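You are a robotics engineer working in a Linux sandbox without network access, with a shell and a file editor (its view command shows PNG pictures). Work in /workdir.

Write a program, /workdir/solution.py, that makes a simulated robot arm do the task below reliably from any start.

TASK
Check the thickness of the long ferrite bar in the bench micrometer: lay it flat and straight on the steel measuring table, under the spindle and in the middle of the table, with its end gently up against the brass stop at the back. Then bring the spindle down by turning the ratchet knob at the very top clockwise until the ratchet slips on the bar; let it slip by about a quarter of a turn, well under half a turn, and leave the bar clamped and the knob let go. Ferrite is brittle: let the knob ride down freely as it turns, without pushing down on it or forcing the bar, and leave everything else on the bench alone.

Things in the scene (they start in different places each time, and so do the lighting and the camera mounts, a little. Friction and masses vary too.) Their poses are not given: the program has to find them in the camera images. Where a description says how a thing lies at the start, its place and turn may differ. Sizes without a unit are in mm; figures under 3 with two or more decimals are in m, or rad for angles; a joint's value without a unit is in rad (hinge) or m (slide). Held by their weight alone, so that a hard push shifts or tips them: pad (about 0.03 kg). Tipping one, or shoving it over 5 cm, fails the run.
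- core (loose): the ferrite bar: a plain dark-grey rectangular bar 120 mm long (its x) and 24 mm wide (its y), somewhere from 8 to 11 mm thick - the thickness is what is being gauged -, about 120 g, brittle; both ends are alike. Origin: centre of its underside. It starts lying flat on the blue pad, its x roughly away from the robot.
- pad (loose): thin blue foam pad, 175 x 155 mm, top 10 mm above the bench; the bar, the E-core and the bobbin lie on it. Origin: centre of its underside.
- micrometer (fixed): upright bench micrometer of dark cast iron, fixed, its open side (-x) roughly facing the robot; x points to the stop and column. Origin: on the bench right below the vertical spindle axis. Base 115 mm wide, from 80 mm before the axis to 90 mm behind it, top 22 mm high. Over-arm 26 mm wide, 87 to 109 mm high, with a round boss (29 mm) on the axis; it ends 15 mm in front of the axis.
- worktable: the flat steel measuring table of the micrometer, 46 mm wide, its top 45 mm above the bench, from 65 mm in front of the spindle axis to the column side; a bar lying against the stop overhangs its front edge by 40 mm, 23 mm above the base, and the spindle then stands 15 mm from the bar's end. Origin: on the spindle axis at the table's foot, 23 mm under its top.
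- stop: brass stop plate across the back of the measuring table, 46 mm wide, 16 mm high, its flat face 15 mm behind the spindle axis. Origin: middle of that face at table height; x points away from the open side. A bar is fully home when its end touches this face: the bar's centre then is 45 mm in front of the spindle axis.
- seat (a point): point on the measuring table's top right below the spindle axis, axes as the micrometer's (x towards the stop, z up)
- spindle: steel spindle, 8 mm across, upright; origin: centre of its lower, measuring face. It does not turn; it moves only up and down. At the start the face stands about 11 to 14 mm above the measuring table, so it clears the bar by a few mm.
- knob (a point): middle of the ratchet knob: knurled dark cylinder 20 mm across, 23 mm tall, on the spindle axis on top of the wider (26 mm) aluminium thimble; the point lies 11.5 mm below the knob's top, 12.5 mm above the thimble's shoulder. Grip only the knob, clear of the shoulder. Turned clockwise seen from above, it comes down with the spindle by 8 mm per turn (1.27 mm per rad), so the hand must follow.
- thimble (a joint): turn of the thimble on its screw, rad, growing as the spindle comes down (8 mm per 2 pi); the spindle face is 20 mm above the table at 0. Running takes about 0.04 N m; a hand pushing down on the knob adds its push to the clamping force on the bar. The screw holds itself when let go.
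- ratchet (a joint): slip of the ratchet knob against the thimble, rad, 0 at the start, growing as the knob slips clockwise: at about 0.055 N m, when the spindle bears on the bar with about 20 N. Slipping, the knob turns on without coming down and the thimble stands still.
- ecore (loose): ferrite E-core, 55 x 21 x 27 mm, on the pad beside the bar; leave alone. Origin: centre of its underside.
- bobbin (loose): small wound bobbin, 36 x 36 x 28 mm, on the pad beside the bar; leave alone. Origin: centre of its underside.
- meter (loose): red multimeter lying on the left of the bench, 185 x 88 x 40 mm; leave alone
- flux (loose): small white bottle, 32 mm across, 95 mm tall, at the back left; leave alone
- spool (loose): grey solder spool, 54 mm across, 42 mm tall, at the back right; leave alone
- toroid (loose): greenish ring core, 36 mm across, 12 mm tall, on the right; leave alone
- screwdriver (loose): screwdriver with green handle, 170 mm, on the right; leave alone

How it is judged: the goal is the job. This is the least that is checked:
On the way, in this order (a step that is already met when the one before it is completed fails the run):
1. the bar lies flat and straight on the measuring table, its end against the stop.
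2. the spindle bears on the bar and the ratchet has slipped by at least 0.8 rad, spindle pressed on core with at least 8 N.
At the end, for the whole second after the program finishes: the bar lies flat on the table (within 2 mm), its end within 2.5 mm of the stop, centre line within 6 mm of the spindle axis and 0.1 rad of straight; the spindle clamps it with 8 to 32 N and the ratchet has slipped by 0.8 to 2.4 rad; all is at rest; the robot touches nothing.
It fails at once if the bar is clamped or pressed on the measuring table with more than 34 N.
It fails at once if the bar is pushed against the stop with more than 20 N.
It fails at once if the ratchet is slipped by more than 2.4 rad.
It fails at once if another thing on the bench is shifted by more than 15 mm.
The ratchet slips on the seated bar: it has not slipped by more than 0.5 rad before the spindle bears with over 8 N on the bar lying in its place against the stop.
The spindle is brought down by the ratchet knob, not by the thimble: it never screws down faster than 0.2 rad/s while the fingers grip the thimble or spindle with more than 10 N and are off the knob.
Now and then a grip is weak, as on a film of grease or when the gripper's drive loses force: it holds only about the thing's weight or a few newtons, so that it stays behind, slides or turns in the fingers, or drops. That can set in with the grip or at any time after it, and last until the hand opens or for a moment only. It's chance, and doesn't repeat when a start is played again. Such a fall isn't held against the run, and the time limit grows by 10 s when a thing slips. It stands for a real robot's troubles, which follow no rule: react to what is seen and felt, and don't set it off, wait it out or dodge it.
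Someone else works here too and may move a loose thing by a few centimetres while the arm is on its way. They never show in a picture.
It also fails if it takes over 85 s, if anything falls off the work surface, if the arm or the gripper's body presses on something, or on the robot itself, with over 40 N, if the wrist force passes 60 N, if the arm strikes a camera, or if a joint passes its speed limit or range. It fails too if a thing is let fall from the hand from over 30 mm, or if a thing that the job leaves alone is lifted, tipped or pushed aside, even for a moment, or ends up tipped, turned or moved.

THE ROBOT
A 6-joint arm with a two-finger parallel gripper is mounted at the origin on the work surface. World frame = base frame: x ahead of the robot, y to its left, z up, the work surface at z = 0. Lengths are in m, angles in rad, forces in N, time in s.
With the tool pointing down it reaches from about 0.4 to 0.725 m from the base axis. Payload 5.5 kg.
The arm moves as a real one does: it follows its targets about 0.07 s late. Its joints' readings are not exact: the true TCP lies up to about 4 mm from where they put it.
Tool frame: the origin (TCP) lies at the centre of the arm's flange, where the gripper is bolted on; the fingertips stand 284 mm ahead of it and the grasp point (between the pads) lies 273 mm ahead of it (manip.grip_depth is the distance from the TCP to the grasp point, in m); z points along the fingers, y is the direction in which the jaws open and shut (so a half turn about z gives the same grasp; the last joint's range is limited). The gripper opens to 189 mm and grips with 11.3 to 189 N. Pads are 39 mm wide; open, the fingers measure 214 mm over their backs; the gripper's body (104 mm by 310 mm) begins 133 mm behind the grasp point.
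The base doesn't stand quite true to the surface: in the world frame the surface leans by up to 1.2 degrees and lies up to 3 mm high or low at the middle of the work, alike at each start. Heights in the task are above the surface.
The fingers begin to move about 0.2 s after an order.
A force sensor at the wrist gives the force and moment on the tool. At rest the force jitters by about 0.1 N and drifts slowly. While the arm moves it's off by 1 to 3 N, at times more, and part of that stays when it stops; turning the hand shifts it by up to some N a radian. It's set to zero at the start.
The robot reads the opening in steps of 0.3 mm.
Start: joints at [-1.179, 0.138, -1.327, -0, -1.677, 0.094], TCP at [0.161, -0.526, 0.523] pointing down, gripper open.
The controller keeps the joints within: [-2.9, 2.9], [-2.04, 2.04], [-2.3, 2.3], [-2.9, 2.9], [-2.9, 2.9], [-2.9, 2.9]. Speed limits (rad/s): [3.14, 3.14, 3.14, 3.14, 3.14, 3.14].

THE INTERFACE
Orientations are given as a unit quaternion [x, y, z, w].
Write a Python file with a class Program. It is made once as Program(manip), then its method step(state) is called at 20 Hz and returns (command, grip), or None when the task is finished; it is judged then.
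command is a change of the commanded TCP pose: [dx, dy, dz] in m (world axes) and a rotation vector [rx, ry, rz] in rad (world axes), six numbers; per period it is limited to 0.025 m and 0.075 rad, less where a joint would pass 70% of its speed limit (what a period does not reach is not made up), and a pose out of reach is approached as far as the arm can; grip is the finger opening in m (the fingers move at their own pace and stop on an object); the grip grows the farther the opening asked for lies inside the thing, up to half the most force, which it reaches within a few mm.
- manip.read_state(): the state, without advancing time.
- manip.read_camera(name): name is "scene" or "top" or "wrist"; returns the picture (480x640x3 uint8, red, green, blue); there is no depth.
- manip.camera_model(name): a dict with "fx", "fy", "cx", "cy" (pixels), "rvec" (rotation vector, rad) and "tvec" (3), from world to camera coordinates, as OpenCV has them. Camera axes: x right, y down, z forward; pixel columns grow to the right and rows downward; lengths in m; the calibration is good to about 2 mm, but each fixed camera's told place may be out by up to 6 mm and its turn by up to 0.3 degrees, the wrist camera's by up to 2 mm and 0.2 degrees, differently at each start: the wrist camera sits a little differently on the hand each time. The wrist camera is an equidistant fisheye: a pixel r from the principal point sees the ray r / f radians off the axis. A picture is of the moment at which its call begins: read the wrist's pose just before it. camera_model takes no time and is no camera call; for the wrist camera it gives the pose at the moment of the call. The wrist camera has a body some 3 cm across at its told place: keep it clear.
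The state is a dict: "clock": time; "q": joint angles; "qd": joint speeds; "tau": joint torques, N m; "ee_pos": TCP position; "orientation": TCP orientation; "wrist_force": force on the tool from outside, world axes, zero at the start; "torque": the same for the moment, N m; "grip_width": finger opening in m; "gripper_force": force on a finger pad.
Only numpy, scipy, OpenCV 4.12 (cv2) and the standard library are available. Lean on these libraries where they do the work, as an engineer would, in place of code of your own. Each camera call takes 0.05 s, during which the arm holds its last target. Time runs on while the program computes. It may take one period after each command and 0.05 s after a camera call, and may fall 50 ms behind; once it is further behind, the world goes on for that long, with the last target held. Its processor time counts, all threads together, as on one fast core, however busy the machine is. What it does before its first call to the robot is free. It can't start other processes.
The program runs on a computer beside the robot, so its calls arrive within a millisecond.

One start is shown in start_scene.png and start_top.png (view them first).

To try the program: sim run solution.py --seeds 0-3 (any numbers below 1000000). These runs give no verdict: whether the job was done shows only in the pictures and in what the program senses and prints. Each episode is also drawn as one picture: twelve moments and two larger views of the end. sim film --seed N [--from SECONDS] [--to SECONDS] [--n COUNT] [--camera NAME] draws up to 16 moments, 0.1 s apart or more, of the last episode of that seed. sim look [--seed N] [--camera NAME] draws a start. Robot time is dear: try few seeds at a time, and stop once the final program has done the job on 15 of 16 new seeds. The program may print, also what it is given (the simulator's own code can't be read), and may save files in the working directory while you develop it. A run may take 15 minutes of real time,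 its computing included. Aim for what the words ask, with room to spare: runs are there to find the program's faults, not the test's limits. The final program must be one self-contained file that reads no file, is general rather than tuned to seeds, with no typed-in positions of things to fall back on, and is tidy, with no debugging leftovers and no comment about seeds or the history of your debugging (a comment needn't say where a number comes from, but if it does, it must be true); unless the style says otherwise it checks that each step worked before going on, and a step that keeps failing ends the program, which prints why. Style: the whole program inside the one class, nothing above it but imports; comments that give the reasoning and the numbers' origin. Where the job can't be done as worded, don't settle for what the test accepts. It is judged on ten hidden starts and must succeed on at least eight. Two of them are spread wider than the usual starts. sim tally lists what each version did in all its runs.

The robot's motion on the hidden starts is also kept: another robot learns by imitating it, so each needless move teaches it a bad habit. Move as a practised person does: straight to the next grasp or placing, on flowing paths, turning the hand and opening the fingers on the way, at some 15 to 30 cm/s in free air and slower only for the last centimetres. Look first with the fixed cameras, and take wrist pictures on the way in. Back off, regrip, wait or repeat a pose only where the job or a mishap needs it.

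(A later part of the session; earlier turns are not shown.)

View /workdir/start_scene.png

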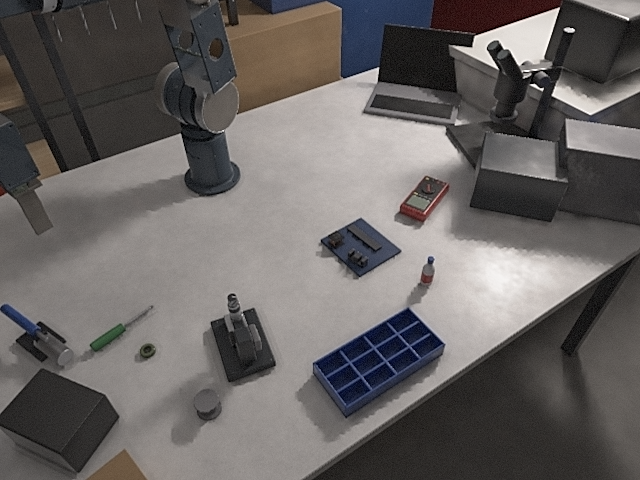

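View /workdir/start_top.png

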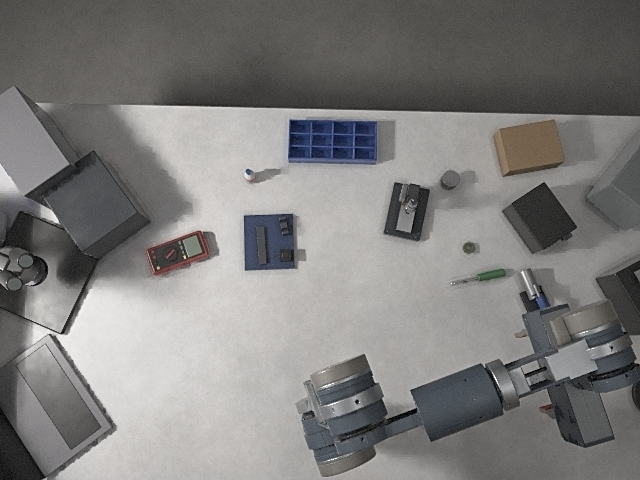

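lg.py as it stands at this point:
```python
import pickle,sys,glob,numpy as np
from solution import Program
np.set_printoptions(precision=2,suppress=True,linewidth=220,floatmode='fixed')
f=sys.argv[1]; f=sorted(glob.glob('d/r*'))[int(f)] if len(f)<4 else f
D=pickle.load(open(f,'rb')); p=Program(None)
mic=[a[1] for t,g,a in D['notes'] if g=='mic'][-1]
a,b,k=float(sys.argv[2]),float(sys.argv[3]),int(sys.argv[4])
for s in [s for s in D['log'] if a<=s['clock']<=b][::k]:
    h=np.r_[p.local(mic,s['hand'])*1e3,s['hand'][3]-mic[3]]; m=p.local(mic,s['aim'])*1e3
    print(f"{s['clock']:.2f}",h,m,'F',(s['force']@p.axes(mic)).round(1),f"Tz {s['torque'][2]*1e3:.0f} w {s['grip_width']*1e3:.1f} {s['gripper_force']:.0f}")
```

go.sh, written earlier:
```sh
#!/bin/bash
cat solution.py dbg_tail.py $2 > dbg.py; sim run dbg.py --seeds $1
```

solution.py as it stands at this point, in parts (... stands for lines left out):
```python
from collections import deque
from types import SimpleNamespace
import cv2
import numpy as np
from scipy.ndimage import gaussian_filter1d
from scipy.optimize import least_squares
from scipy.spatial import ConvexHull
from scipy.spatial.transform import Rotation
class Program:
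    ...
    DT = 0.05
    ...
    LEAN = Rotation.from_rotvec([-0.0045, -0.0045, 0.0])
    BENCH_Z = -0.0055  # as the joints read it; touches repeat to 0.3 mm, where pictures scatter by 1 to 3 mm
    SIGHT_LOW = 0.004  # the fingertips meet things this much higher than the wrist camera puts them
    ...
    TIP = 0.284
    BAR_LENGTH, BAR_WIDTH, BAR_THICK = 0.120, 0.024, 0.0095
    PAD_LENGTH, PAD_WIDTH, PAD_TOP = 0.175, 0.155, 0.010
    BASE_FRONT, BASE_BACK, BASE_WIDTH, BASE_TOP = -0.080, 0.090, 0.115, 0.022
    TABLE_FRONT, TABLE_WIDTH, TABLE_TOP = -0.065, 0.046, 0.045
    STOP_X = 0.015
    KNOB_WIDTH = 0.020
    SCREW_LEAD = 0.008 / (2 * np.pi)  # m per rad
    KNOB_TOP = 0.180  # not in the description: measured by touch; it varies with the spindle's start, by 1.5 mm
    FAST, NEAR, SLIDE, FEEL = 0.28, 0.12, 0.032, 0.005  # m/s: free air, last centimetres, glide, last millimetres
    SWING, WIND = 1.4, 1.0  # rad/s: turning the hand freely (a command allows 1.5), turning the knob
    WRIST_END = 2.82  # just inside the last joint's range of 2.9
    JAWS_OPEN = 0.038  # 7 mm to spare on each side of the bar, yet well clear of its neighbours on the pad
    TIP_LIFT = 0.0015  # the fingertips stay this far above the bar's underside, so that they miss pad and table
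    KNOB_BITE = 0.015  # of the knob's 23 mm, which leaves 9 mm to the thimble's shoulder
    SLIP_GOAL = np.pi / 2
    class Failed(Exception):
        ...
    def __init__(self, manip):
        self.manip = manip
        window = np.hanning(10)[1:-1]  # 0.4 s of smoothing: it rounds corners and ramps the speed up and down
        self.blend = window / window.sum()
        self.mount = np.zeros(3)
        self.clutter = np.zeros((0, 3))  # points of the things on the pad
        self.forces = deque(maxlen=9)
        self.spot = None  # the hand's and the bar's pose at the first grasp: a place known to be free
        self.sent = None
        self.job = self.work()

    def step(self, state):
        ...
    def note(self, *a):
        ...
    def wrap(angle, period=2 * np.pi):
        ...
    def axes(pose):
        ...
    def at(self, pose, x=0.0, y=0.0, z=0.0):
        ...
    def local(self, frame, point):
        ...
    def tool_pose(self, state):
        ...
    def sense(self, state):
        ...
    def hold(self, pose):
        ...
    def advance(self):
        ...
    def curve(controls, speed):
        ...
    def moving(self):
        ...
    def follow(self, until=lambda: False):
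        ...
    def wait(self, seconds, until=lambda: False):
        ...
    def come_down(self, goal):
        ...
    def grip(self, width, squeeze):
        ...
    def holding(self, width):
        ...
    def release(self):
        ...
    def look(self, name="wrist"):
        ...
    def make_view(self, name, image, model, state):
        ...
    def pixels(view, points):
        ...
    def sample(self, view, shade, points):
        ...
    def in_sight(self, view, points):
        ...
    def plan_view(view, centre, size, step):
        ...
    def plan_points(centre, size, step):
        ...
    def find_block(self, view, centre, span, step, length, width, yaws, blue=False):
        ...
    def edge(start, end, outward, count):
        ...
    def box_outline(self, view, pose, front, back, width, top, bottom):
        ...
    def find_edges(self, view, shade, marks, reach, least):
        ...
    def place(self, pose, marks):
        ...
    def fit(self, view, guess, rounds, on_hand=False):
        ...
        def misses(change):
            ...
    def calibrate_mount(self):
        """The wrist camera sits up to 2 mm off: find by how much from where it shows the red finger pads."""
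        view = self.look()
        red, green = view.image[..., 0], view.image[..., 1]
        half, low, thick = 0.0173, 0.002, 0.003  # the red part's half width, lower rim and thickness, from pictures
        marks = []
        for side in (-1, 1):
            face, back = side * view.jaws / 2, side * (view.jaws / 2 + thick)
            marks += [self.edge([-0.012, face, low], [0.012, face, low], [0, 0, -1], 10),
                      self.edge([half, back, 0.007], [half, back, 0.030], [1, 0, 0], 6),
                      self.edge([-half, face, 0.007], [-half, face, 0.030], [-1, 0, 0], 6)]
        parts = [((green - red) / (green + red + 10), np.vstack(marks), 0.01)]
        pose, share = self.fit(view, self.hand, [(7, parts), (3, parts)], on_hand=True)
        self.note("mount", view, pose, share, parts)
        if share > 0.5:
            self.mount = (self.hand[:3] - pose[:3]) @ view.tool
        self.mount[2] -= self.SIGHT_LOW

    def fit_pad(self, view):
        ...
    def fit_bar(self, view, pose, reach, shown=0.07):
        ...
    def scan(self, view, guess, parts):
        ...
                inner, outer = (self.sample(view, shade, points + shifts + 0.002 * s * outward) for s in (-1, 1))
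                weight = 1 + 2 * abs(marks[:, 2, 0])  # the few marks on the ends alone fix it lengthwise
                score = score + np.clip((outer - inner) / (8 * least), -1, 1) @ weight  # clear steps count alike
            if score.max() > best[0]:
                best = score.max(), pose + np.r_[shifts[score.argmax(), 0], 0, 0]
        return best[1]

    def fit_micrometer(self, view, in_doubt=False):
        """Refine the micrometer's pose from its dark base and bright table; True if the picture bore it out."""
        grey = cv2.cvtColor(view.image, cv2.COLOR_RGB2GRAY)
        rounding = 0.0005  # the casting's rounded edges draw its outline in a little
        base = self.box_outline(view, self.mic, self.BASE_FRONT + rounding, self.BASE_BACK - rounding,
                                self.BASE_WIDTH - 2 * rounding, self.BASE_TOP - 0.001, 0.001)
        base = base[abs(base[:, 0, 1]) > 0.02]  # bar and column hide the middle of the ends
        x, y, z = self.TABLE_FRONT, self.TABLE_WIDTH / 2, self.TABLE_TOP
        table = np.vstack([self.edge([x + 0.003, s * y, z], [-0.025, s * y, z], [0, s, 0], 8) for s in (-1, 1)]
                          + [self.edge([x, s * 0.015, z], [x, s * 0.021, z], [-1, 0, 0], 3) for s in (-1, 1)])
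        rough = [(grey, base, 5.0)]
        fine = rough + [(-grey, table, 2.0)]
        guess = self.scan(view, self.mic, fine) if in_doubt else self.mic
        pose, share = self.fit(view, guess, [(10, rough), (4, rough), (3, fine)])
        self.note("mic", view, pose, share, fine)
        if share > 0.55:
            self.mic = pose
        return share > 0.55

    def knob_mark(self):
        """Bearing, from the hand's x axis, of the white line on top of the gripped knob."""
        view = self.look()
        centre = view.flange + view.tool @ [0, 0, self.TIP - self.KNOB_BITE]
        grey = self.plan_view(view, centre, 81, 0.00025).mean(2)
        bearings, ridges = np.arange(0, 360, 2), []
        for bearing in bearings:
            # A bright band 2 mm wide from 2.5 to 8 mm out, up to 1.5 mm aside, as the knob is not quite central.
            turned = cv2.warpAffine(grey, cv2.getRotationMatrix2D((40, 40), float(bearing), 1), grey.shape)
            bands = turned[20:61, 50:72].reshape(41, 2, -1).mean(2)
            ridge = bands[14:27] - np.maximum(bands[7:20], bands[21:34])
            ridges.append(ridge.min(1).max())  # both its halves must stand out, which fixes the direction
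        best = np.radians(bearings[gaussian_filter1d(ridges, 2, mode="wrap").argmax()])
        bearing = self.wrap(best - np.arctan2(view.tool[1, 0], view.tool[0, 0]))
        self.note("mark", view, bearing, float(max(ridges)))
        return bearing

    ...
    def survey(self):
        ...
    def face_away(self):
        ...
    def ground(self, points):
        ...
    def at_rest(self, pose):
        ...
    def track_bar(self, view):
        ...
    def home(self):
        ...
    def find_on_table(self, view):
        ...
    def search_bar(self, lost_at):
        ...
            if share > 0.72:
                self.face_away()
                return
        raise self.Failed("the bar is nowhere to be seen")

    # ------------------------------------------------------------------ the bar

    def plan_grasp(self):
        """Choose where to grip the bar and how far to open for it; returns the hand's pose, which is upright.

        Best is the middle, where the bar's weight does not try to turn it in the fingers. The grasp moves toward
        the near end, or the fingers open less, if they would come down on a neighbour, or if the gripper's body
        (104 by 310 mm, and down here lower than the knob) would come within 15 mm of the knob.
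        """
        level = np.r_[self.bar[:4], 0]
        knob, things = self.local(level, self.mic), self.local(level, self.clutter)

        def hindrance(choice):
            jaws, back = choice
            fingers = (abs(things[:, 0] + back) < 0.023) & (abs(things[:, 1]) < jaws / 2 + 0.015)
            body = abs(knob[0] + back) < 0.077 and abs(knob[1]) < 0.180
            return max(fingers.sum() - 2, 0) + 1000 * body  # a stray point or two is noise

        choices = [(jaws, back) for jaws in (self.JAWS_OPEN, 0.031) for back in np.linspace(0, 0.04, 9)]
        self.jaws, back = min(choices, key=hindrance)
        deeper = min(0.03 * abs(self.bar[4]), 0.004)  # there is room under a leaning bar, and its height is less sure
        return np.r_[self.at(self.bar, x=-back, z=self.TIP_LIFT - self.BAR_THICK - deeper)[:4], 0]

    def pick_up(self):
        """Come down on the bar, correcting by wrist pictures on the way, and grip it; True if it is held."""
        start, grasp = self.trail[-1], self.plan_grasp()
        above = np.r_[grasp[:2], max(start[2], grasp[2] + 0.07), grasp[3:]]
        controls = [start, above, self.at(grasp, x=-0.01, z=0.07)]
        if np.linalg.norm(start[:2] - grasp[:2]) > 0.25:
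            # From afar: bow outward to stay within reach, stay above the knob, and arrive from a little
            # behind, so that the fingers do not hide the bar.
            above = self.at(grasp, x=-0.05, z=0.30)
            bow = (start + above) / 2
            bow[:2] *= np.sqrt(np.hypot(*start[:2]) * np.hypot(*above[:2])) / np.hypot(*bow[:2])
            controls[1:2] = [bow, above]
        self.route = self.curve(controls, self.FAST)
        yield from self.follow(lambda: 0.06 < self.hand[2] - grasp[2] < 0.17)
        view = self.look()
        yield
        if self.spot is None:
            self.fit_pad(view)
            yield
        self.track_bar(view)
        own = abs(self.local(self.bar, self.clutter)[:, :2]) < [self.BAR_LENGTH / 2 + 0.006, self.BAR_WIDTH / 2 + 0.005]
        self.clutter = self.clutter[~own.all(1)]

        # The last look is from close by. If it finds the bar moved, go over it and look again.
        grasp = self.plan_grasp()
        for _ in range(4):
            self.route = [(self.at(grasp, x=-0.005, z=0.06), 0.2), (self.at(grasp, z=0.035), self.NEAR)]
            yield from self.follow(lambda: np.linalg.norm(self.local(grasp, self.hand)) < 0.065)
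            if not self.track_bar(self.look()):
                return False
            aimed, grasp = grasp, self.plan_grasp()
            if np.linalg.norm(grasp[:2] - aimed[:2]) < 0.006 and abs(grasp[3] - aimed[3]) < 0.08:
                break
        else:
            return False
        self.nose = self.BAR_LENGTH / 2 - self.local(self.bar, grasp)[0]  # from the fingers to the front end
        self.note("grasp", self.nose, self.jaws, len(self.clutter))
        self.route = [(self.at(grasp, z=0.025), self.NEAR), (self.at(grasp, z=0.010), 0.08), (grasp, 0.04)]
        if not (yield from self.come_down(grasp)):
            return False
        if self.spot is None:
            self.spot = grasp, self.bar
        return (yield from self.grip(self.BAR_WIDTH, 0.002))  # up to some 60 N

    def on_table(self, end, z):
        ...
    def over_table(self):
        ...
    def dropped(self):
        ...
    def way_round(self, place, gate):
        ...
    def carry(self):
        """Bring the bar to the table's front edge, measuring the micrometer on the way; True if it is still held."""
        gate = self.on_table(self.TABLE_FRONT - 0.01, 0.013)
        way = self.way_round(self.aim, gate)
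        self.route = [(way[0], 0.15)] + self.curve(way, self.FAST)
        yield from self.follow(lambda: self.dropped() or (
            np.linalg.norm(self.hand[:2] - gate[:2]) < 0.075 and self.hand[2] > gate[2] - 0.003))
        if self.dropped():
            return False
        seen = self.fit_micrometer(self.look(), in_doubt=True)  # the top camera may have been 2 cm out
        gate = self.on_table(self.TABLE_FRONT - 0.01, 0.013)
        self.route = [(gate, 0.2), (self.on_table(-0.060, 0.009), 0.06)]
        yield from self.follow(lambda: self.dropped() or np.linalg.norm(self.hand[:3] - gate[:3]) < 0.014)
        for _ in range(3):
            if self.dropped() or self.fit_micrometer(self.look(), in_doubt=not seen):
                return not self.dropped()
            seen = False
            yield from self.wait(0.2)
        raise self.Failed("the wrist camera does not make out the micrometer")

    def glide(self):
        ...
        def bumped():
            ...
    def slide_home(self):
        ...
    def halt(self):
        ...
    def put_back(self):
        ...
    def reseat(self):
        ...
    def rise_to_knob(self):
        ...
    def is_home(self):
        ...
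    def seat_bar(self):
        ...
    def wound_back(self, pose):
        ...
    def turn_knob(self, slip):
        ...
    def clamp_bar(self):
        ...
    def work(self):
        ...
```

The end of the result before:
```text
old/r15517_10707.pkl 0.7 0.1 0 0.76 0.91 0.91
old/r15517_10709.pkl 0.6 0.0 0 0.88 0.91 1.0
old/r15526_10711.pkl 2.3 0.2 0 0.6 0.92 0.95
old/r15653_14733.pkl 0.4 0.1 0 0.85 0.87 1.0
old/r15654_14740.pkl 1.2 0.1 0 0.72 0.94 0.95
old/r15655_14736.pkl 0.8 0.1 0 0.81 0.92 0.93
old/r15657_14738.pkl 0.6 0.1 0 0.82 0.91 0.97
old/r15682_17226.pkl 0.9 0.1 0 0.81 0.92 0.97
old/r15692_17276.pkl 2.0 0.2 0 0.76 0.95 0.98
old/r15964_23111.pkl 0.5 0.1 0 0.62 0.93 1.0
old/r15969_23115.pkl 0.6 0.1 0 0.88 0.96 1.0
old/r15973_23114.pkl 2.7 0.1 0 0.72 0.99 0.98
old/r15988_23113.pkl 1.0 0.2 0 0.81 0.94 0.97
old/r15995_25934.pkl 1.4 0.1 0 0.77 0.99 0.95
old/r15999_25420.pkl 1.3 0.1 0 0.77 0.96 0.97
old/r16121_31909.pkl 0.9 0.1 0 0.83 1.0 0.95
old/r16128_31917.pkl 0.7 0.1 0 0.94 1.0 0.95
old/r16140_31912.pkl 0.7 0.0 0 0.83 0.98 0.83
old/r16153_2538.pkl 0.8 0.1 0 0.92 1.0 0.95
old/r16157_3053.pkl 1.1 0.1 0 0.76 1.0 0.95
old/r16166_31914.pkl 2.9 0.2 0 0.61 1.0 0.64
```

```bash
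cd /workdir && rm -f d/*; ./go.sh 1,2 tail_both.py > out.txt; cat out.txt
```

```text
seed 1: ran (9.45 s, 0.28 s of it while the program computed)
  peaks (forces smoothed over 0.04 s; joint_speed as a share of its limit): {'wrist_N': 61.02, 'joint_speed': 0.23}
  printed:
    0.00 mount 0 [ 0.1646 -0.526   0.2354 -1.273   0.0065] 0.9545
    0.00 survey 0.8221 [ 0.6086 -0.0883 -0.0055  0.2492  0.    ] 0.8002 [0.6497 0.125  0.0045 0.0392 0.    ] 0.6025 [ 0.6579  0.1524  0.014  -0.0816  0.    ]
    INJ mid
    3.51 pad 2 [0.654  0.1101 0.0045 0.044  0.    ] 0.96
    3.56 bar 2 [ 0.6579  0.1524  0.014  -0.0816  0.    ] 0.0
    3.56 track 0.8101 [ 0.6608  0.1381  0.014  -0.0816  0.    ]
    3.56 bar 2 [ 0.66    0.1381  0.014  -0.088   0.    ] 0.9688
    3.96 bar 3 [ 0.6594  0.1379  0.014  -0.0869  0.    ] 1.0
    3.96 grasp 0.06 0.038 753
    5.21 grip 0.0233 62.4815
    INJ fire 6.1583
    The bar is not in the fingers: looking for it.
    7.76 bar 4 [ 0.5625 -0.1107  0.049   0.0521  0.    ] 0.4643
    7.76 bar 4 [ 0.5537 -0.1068  0.049   0.2099  0.    ] 0.3929
    7.76 bar 4 [ 0.5483 -0.0927  0.049   0.5257  0.    ] 0.3929
    7.76 bar 4 [ 0.5125 -0.04    0.004   0.1398  0.    ] 0.9531
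    7.76 bar 4 [ 0.5127 -0.04    0.004   0.1405  0.    ] 0.9688
    7.76 bar 4 [ 0.5127 -0.04    0.004   0.14    0.    ] 0.9688
    7.76 bar 4 [ 0.5126 -0.04    0.004   0.1406  0.    ] 0.9531
    7.76 bar 4 [ 0.5232 -0.1341  0.004   1.839   0.    ] 0.6094
    7.76 bar 4 [ 0.5232 -0.1341  0.004   1.8391  0.    ] 0.6406
    8.53 bar 5 [ 0.5123 -0.0399  0.004   0.1431  0.    ] 0.875
    8.53 track 0.6324 [ 0.5107 -0.0403  0.004   0.1405  0.    ]
    8.53 bar 5 [ 0.5123 -0.0399  0.004   0.1431  0.    ] 0.875
    8.93 bar 6 [ 0.5117 -0.0396  0.004   0.1431  0.    ] 0.9375
    8.93 grasp 0.06 0.038 753
    The bar is not in the fingers: looking for it.
    Stopped: the hand ran into something.
    d/r16689_26328.pkl
seed 2: ran (35.94 s, 0.29 s of it while the program computed)
  peaks (forces smoothed over 0.04 s; joint_speed as a share of its limit): {'wrist_N': 15.55, 'joint_speed': 0.46}
  printed:
    0.00 mount 0 [ 0.1628 -0.526   0.2345 -1.273   0.0065] 0.9091
    0.00 survey 0.8495 [ 0.6416  0.1423 -0.0055 -0.2408  0.    ] 0.8052 [ 0.5323 -0.2522  0.0045 -0.8708  0.    ] 0.714 [ 0.5381 -0.2244  0.014  -1.0916  0.    ]
    INJ edge
    2.34 pad 2 [ 0.5198 -0.2483  0.0045 -0.8741  0.    ] 1.0
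    2.39 bar 2 [ 0.5381 -0.2244  0.014  -1.0916  0.    ] 0.0
    2.39 track 0.831 [ 0.5247 -0.2246  0.014  -1.0916  0.    ]
    2.39 bar 2 [ 0.5252 -0.2234  0.014  -1.0811  0.    ] 0.9531
    2.74 bar 3 [ 0.5247 -0.2226  0.014  -1.0818  0.    ] 1.0
    2.74 grasp 0.06 0.038 692
    3.99 grip 0.0233 62.8731
    5.64 mic 4 [ 0.6301  0.1444 -0.0055 -0.2423  0.    ] 0.7467
    5.99 mic 5 [ 0.6296  0.1417 -0.0055 -0.2506  0.    ] 1.0
    INJ fire 6.4917
    6.74 landed [-0.0405  0.0046] [0.4079 0.0072 1.3996]
    The bar is not in the fingers: looking for it.
    8.19 bar 6 [ 0.586   0.1529  0.049  -0.2506  0.    ] 0.0
    8.19 bar 6 [ 0.5729  0.1542  0.049  -0.1895  0.    ] 0.5
    8.19 bar 6 [ 0.5725  0.1542  0.049  -0.1916  0.    ] 0.4286
    8.19 bar 6 [0.5023 0.1714 0.0161 2.893  0.2072] 0.7812
    8.19 bar 6 [0.5023 0.1714 0.0158 2.8938 0.2015] 0.7812
    8.19 bar 6 [0.5023 0.1714 0.0161 2.8932 0.2072] 0.7656
    8.19 bar 6 [0.5023 0.1714 0.0158 2.8933 0.2015] 0.7812
    8.19 bar 6 [0.5023 0.1714 0.0161 2.893  0.2072] 0.7812
    8.19 bar 6 [0.5023 0.1714 0.0158 2.8938 0.2015] 0.7812
    8.94 bar 7 [ 0.5023  0.1718  0.0158 -0.2537 -0.2015] 0.8125
    9.29 bar 8 [ 0.5015  0.1725  0.0157 -0.2495 -0.1997] 0.7812
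    9.29 grasp 0.06 0.038 692
    10.59 grip 0.0236 68.2969
    The bar sits askew in the fingers: laying it down to grip it anew.
    15.09 bar 9 [ 0.525  -0.2222  0.014  -1.0844  0.    ] 1.0
    15.39 bar 10 [ 0.5252 -0.2224  0.014  -1.085   0.    ] 1.0
    15.39 grasp 0.06 0.038 692
    16.69 grip 0.0233 62.8477
    18.34 mic 11 [ 0.6301  0.1443 -0.0055 -0.2411  0.    ] 0.6806
    18.69 mic 12 [ 0.6298  0.1417 -0.0055 -0.2508  0.    ] 1.0
    19.99 landed [-0.023   0.0001] [-1.601   0.      8.4232]
    21.84 stop [0.014 0.001] 1.806 0.474
    25.04 mic 13 [ 0.631   0.1422 -0.0055 -0.25    0.    ] 0.9474
    25.04 bar 13 [ 0.5872  0.1527  0.049  -0.2398  0.    ] 0.9643
    25.04 bar 13 [ 0.5872  0.1529  0.049  -0.2378  0.    ] 0.9643
    25.04 bar 13 [ 0.5782  0.1555  0.049  -0.2278  0.    ] 0.5
    25.04 seated -0.0 -0.0006 0.0102
    26.39 grip 0.0196 22.4807
    26.39 mark 14 3.0353 42.0249
    27.69 mark 15 3.0002 64.3106
    27.69 turn 0.0126 -0.0351 0.4817
    28.74 mark 16 3.0578 80.533
    28.74 turn -0.0074 0.0225 0.4761
    29.79 mark 17 2.906 44.4202
    29.79 turn 0.0606 -0.1293 0.9129
    30.84 mark 18 3.1382 56.0277
    30.84 turn 1.0186 0.1029 1.9199
    31.59 mark 19 3.0231 92.5467
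    31.59 turn 1.6021 -0.0122 1.9188
    31.59 slip 1.6021
    The bar is clamped; the ratchet slipped by about 1.60 rad.
    34.59 closeup 20 [ 0.631   0.1422 -0.0055 -0.25    0.    ]
    d/r16733_26329.pkl
seed 1 drawn, picture: /workdir/pics/film_54_1.png
seed 2 drawn, picture: /workdir/pics/film_54_2.png
2 run
```

```bash
cd /workdir && python3 lg.py d/r16689_26328.pkl 8.5 9.6 1; sim film --seed 1 --from 8.6 --to 9.45 --n 6
```

```text
picture: /workdir/pics/part_0_1.png
Traceback (most recent call last):
  File "/workdir/lg.py", line 6, in <module>
    mic=[a[1] for t,g,a in D['notes'] if g=='mic'][-1]
        ~~~~~~~~~~~~~~~~~~~~~~~~~~~~~~~~~~~~~~~~~~^^^^
IndexError: list index out of range
```

View /workdir/pics/part_0_1.png

```bash
cd /workdir && python3 -c "
import pickle,numpy as np
np.set_printoptions(precision=4,suppress=True,linewidth=200)
D=pickle.load(open('d/r16689_26328.pkl','rb'))
for l in D['log']:
    if l['clock']>8.3: print(round(l['clock'],2),l['hand'],l['aim'][:3],l['force'].round(1),np.round(l['torque'],2),l['grip_width'])
from solution import Program
p=Program(None); p.sense(D['pics'][0][3]); v=p.make_view(*D['pics'][0][:4]); print((v.eye-v.flange)@v.tool)
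import cv2
cv2.imwrite('v.png',np.hstack([D['pics'][k][1][:,:,::-1] for k in (4,6)]))
"
```

View /workdir/v.png

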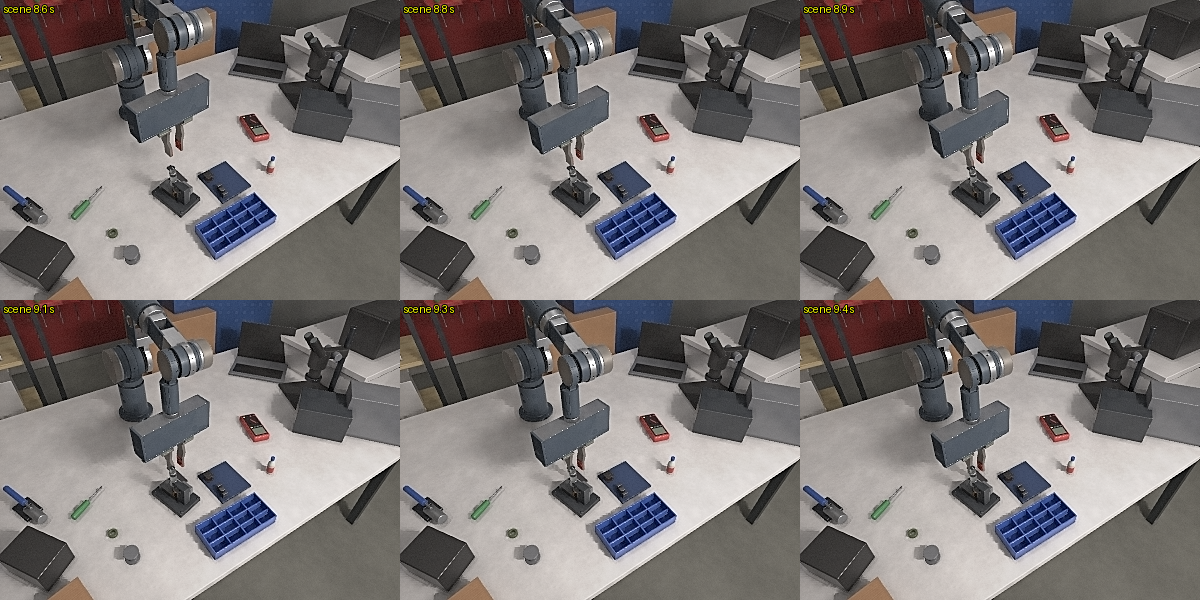

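```text
8.33 [ 0.4796 -0.0284  0.181   0.1429  0.0065] [ 0.4971 -0.0355  0.1581] [0.5 2.8 3.2] [ 0.01 -0.08  0.04] 0.107424
8.38 [ 0.4868 -0.0313  0.1719  0.1427  0.0053] [ 0.5003 -0.0373  0.145 ] [-0.4  2.1  0.3] [-0.08  0.09  0.05] 0.092736
8.43 [ 0.4947 -0.0338  0.1627  0.1424  0.0001] [ 0.5023 -0.0386  0.1313] [4.1 2.8 4. ] [-0.06 -0.4   0.03] 0.078048
8.53 [ 0.5008 -0.0365  0.1465  0.1421 -0.0017] [ 0.5034 -0.0396  0.1176] [-0.9  3.3  6.2] [0.04 0.15 0.06] 0.048672
8.58 [ 0.5027 -0.0375  0.1372  0.1422 -0.0027] [ 0.504  -0.0402  0.1041] [1.  3.7 3.9] [ 0.01 -0.01  0.06] 0.04176
8.63 [ 0.5043 -0.0385  0.1245  0.1422 -0.0035] [ 0.5045 -0.0406  0.0913] [1.3 3.2 1. ] [-0.02 -0.09  0.06] 0.039168
8.68 [ 0.5051 -0.0392  0.111   0.1423 -0.0033] [ 0.5051 -0.0408  0.0796] [ 1.2  2.8 -1.3] [-0.01 -0.01  0.05] 0.038592
8.73 [ 0.5056 -0.0397  0.098   0.1425 -0.0028] [ 0.506  -0.0408  0.0692] [ 1.3  2.2 -1.6] [-0.03  0.04  0.03] 0.038016
8.78 [ 0.5061 -0.0399  0.0859  0.1429 -0.0024] [ 0.507  -0.0407  0.0603] [ 1.   2.5 -2. ] [-0.01  0.07  0.05] 0.038016
8.83 [ 0.5068 -0.0399  0.0751  0.1434 -0.0021] [ 0.5082 -0.0405  0.0525] [ 0.8  2.1 -1.5] [-0.01  0.06  0.04] 0.038016
8.88 [ 0.5077 -0.0399  0.0657  0.1439 -0.002 ] [ 0.5094 -0.0404  0.0459] [ 0.1  2.2 -1.8] [0.01 0.06 0.05] 0.038016
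8.93 [ 0.5088 -0.0398  0.0575  0.1442 -0.0019] [ 0.5104 -0.0402  0.0403] [-0.3  3.  -2.3] [-0.    0.04  0.05] 0.038016
9.03 [ 0.5101 -0.0397  0.0478  0.1447 -0.0015] [ 0.5112 -0.0401  0.0354] [-0.1  2.3  1.7] [0.01 0.14 0.04] 0.038016
9.08 [ 0.5111 -0.0396  0.0437  0.1448 -0.002 ] [ 0.5117 -0.0399  0.031 ] [0.8 2.4 1. ] [0.   0.02 0.04] 0.038016
9.13 [ 0.512  -0.0396  0.0387  0.1448 -0.0023] [ 0.5119 -0.0398  0.0267] [0.8 2.8 0.4] [-0.01 -0.04  0.05] 0.038016
9.18 [ 0.5124 -0.0397  0.0338  0.1446 -0.002 ] [ 0.5119 -0.0397  0.0225] [1.2 3.  0. ] [ 0.01 -0.02  0.04] 0.038016
9.23 [ 0.5125 -0.0398  0.0291  0.1444 -0.0016] [ 0.5118 -0.0397  0.0182] [1.2 3.  0.3] [ 0.01 -0.    0.05] 0.038016
9.28 [ 0.5124 -0.0399  0.0246  0.1443 -0.0012] [ 0.5118 -0.0396  0.0141] [1.1 3.1 0.2] [0.01 0.01 0.05] 0.038016
9.33 [ 0.5123 -0.0399  0.0201  0.1442 -0.001 ] [ 0.5117 -0.0396  0.0103] [0.6 2.7 0.3] [0.02 0.02 0.05] 0.038016
9.38 [ 0.5122 -0.0398  0.0159  0.144  -0.0009] [ 0.5122 -0.0398  0.0172] [-2.5  4.8 18.5] [-0.56 -0.16  0.07] 0.038016
9.43 [ 0.5125 -0.0399  0.015   0.1438 -0.0016] [ 0.5122 -0.0398  0.0172] [-18.4   7.1  74.6] [-0.77  4.43 -0.43] 0.038016
[0.0834 0.015  0.0406]
```

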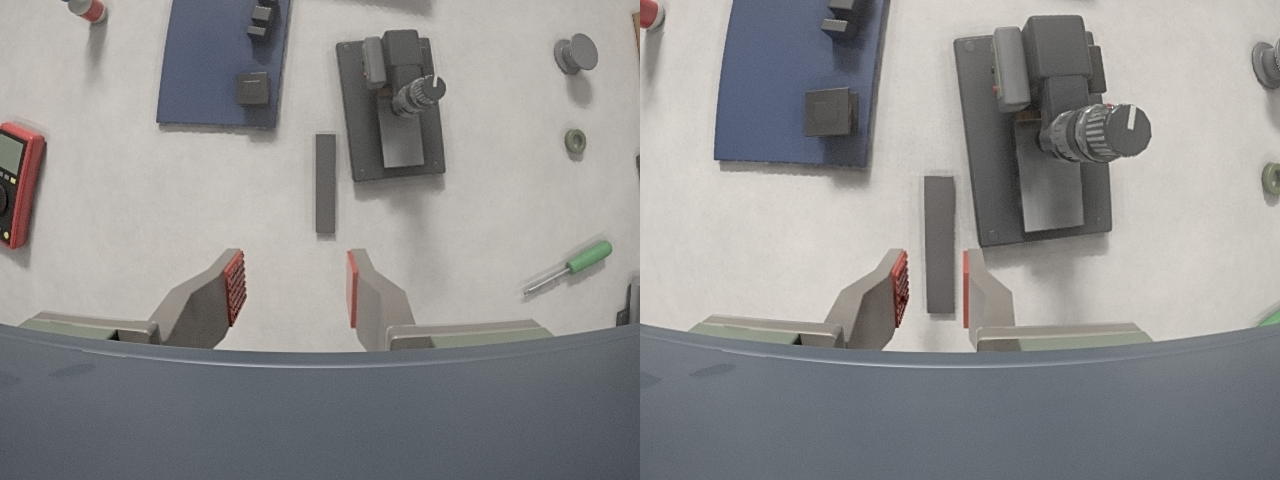

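```bash
cd /workdir && cat > e4.py <<'E'
exec(open('ed.py').read())
between('    def plan_grasp','    def pick_up','''    def plan_grasp(self):
        """Choose where to grip the bar and how far to open for it; returns the hand's pose, which is upright.

        Best is the middle, where the bar's weight does not try to turn it in the fingers. The grasp moves toward
        the near end, or the fingers open less, if they (39 by 12.5 mm each) would come within 4 mm of a neighbour
        or of higher ground, or if the gripper's body (104 by 310 mm, and down here lower than the knob) would
        come within 15 mm of the knob.
        """
        around = self.plan_points(self.bar[:3], 71, 0.002).reshape(-1, 3)
        around[:, 2] = self.ground(around)
        things = np.vstack([around, self.clutter + [0, 0, 0.027]])  # E-core and bobbin are about that tall
        deeper = min(0.03 * abs(self.bar[4]), 0.004)  # there is room under a leaning bar, and its height is less sure

        def hindrance(choice):
            jaws, grasp = choice
            (x, y, z), knob = self.local(grasp, things).T, self.local(grasp, self.mic)
            fingers = (abs(x) < 0.0235) & (abs(y) < jaws / 2 + 0.0165) & (z > 0.001)
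            body = abs(knob[0]) < 0.077 and abs(knob[1]) < 0.180
            return max(fingers.sum() - 2, 0) + 1000 * body  # a stray point or two is noise

        grasps = [np.r_[self.at(self.bar, x=-back, z=self.TIP_LIFT - self.BAR_THICK - deeper)[:4], 0]
                  for back in np.linspace(0, 0.04, 9)]
        self.jaws, grasp = min(((jaws, grasp) for jaws in (self.JAWS_OPEN, 0.031) for grasp in grasps), key=hindrance)
        return grasp

''')
rep('def fit_micrometer(self, view, in_doubt=False):','def fit_micrometer(self, view):')
rep('''        guess = self.scan(view, self.mic, fine) if in_doubt else self.mic
''','''        guess = self.mic if self.mic_sure else self.scan(view, self.mic, fine)  # the top camera may be 2 cm out
''')
rep('''        if share > 0.55:
            self.mic = pose
        return share > 0.55
''','''        self.mic_sure = share > 0.55
        if self.mic_sure:
            self.mic = pose
        return self.mic_sure
''')
rep('''        seen = self.fit_micrometer(self.look(), in_doubt=True)  # the top camera may have been 2 cm out
''','''        self.fit_micrometer(self.look())
''')
rep('''self.fit_micrometer(self.look(), in_doubt=not seen):''','''self.fit_micrometer(self.look()):''')
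rep('''            seen = False
''','')
rep('''        self.mount = np.zeros(3)
''','''        self.mount = np.zeros(3)
        self.mic_sure = False  # whether the last wrist picture of the micrometer bore out its pose
''')
rep('''            view = self.look()
            if self.find_on_table(view):
''','''            view = self.look()
            if not self.mic_sure:
                self.fit_micrometer(view)  # the bar may lie right beside it
            if self.find_on_table(view):
''')
save()
E
python3 e4.py; cat > t9.py <<'E'
import pickle,glob,time,sys,numpy as np
from solution import Program
np.set_printoptions(precision=4,suppress=True,linewidth=200)
for f in sorted(glob.glob('d/*.pkl')):
    D=pickle.load(open(f,'rb')); N=D['notes']; P=D['pics']
    p=Program(None); p.sense(P[0][3]); p.note=lambda t,*a:print('  ',t,*a[1:3]) if t=='mic' else 0
    p.look=lambda:p.make_view(*P[0][:4]); p.calibrate_mount()
    s=[a for _,g,a in N if g=='survey'][0]; p.mic,p.pad,p.bar=s[1],s[3],s[5]
    p.fit_pad(p.make_view(*P[2][:4])); 
    B=[a for _,g,a in N if g=='bar']
    p.bar=[b[1] for b in B if b[0]==3][-1]
    own = abs(p.local(p.bar, p.clutter)[:, :2]) < [.066,.017]; p.clutter=p.clutter[~own.all(1)]
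    t=time.time(); print(p.local(p.bar,p.plan_grasp()),p.jaws,time.time()-t)
    k=4 if '16689' in f else 6
    p.fit_micrometer(p.make_view(*P[k][:4]))
    p.bar=p.at_rest([b[1] for b in B if b[0]==k+2][-1]); print(p.bar,p.local(p.bar,p.plan_grasp()),p.jaws)
E
python3 t9.py
```

```text
[ 0.     0.    -0.008] 0.038 0.002276182174682617
   mic [ 0.6119 -0.1059 -0.0055  0.2676  0.    ] 0.9102564102564102
[ 0.5117 -0.0396  0.004   0.1431  0.    ] [-0.02   0.    -0.008] 0.038
[ 0.     0.    -0.008] 0.038 0.0020668506622314453
   mic [ 0.6293  0.1405 -0.0055 -0.2508  0.    ] 0.9615384615384616
[ 0.5015  0.1725  0.0157 -0.2495 -0.1997] [-0.    -0.    -0.012] 0.038
```

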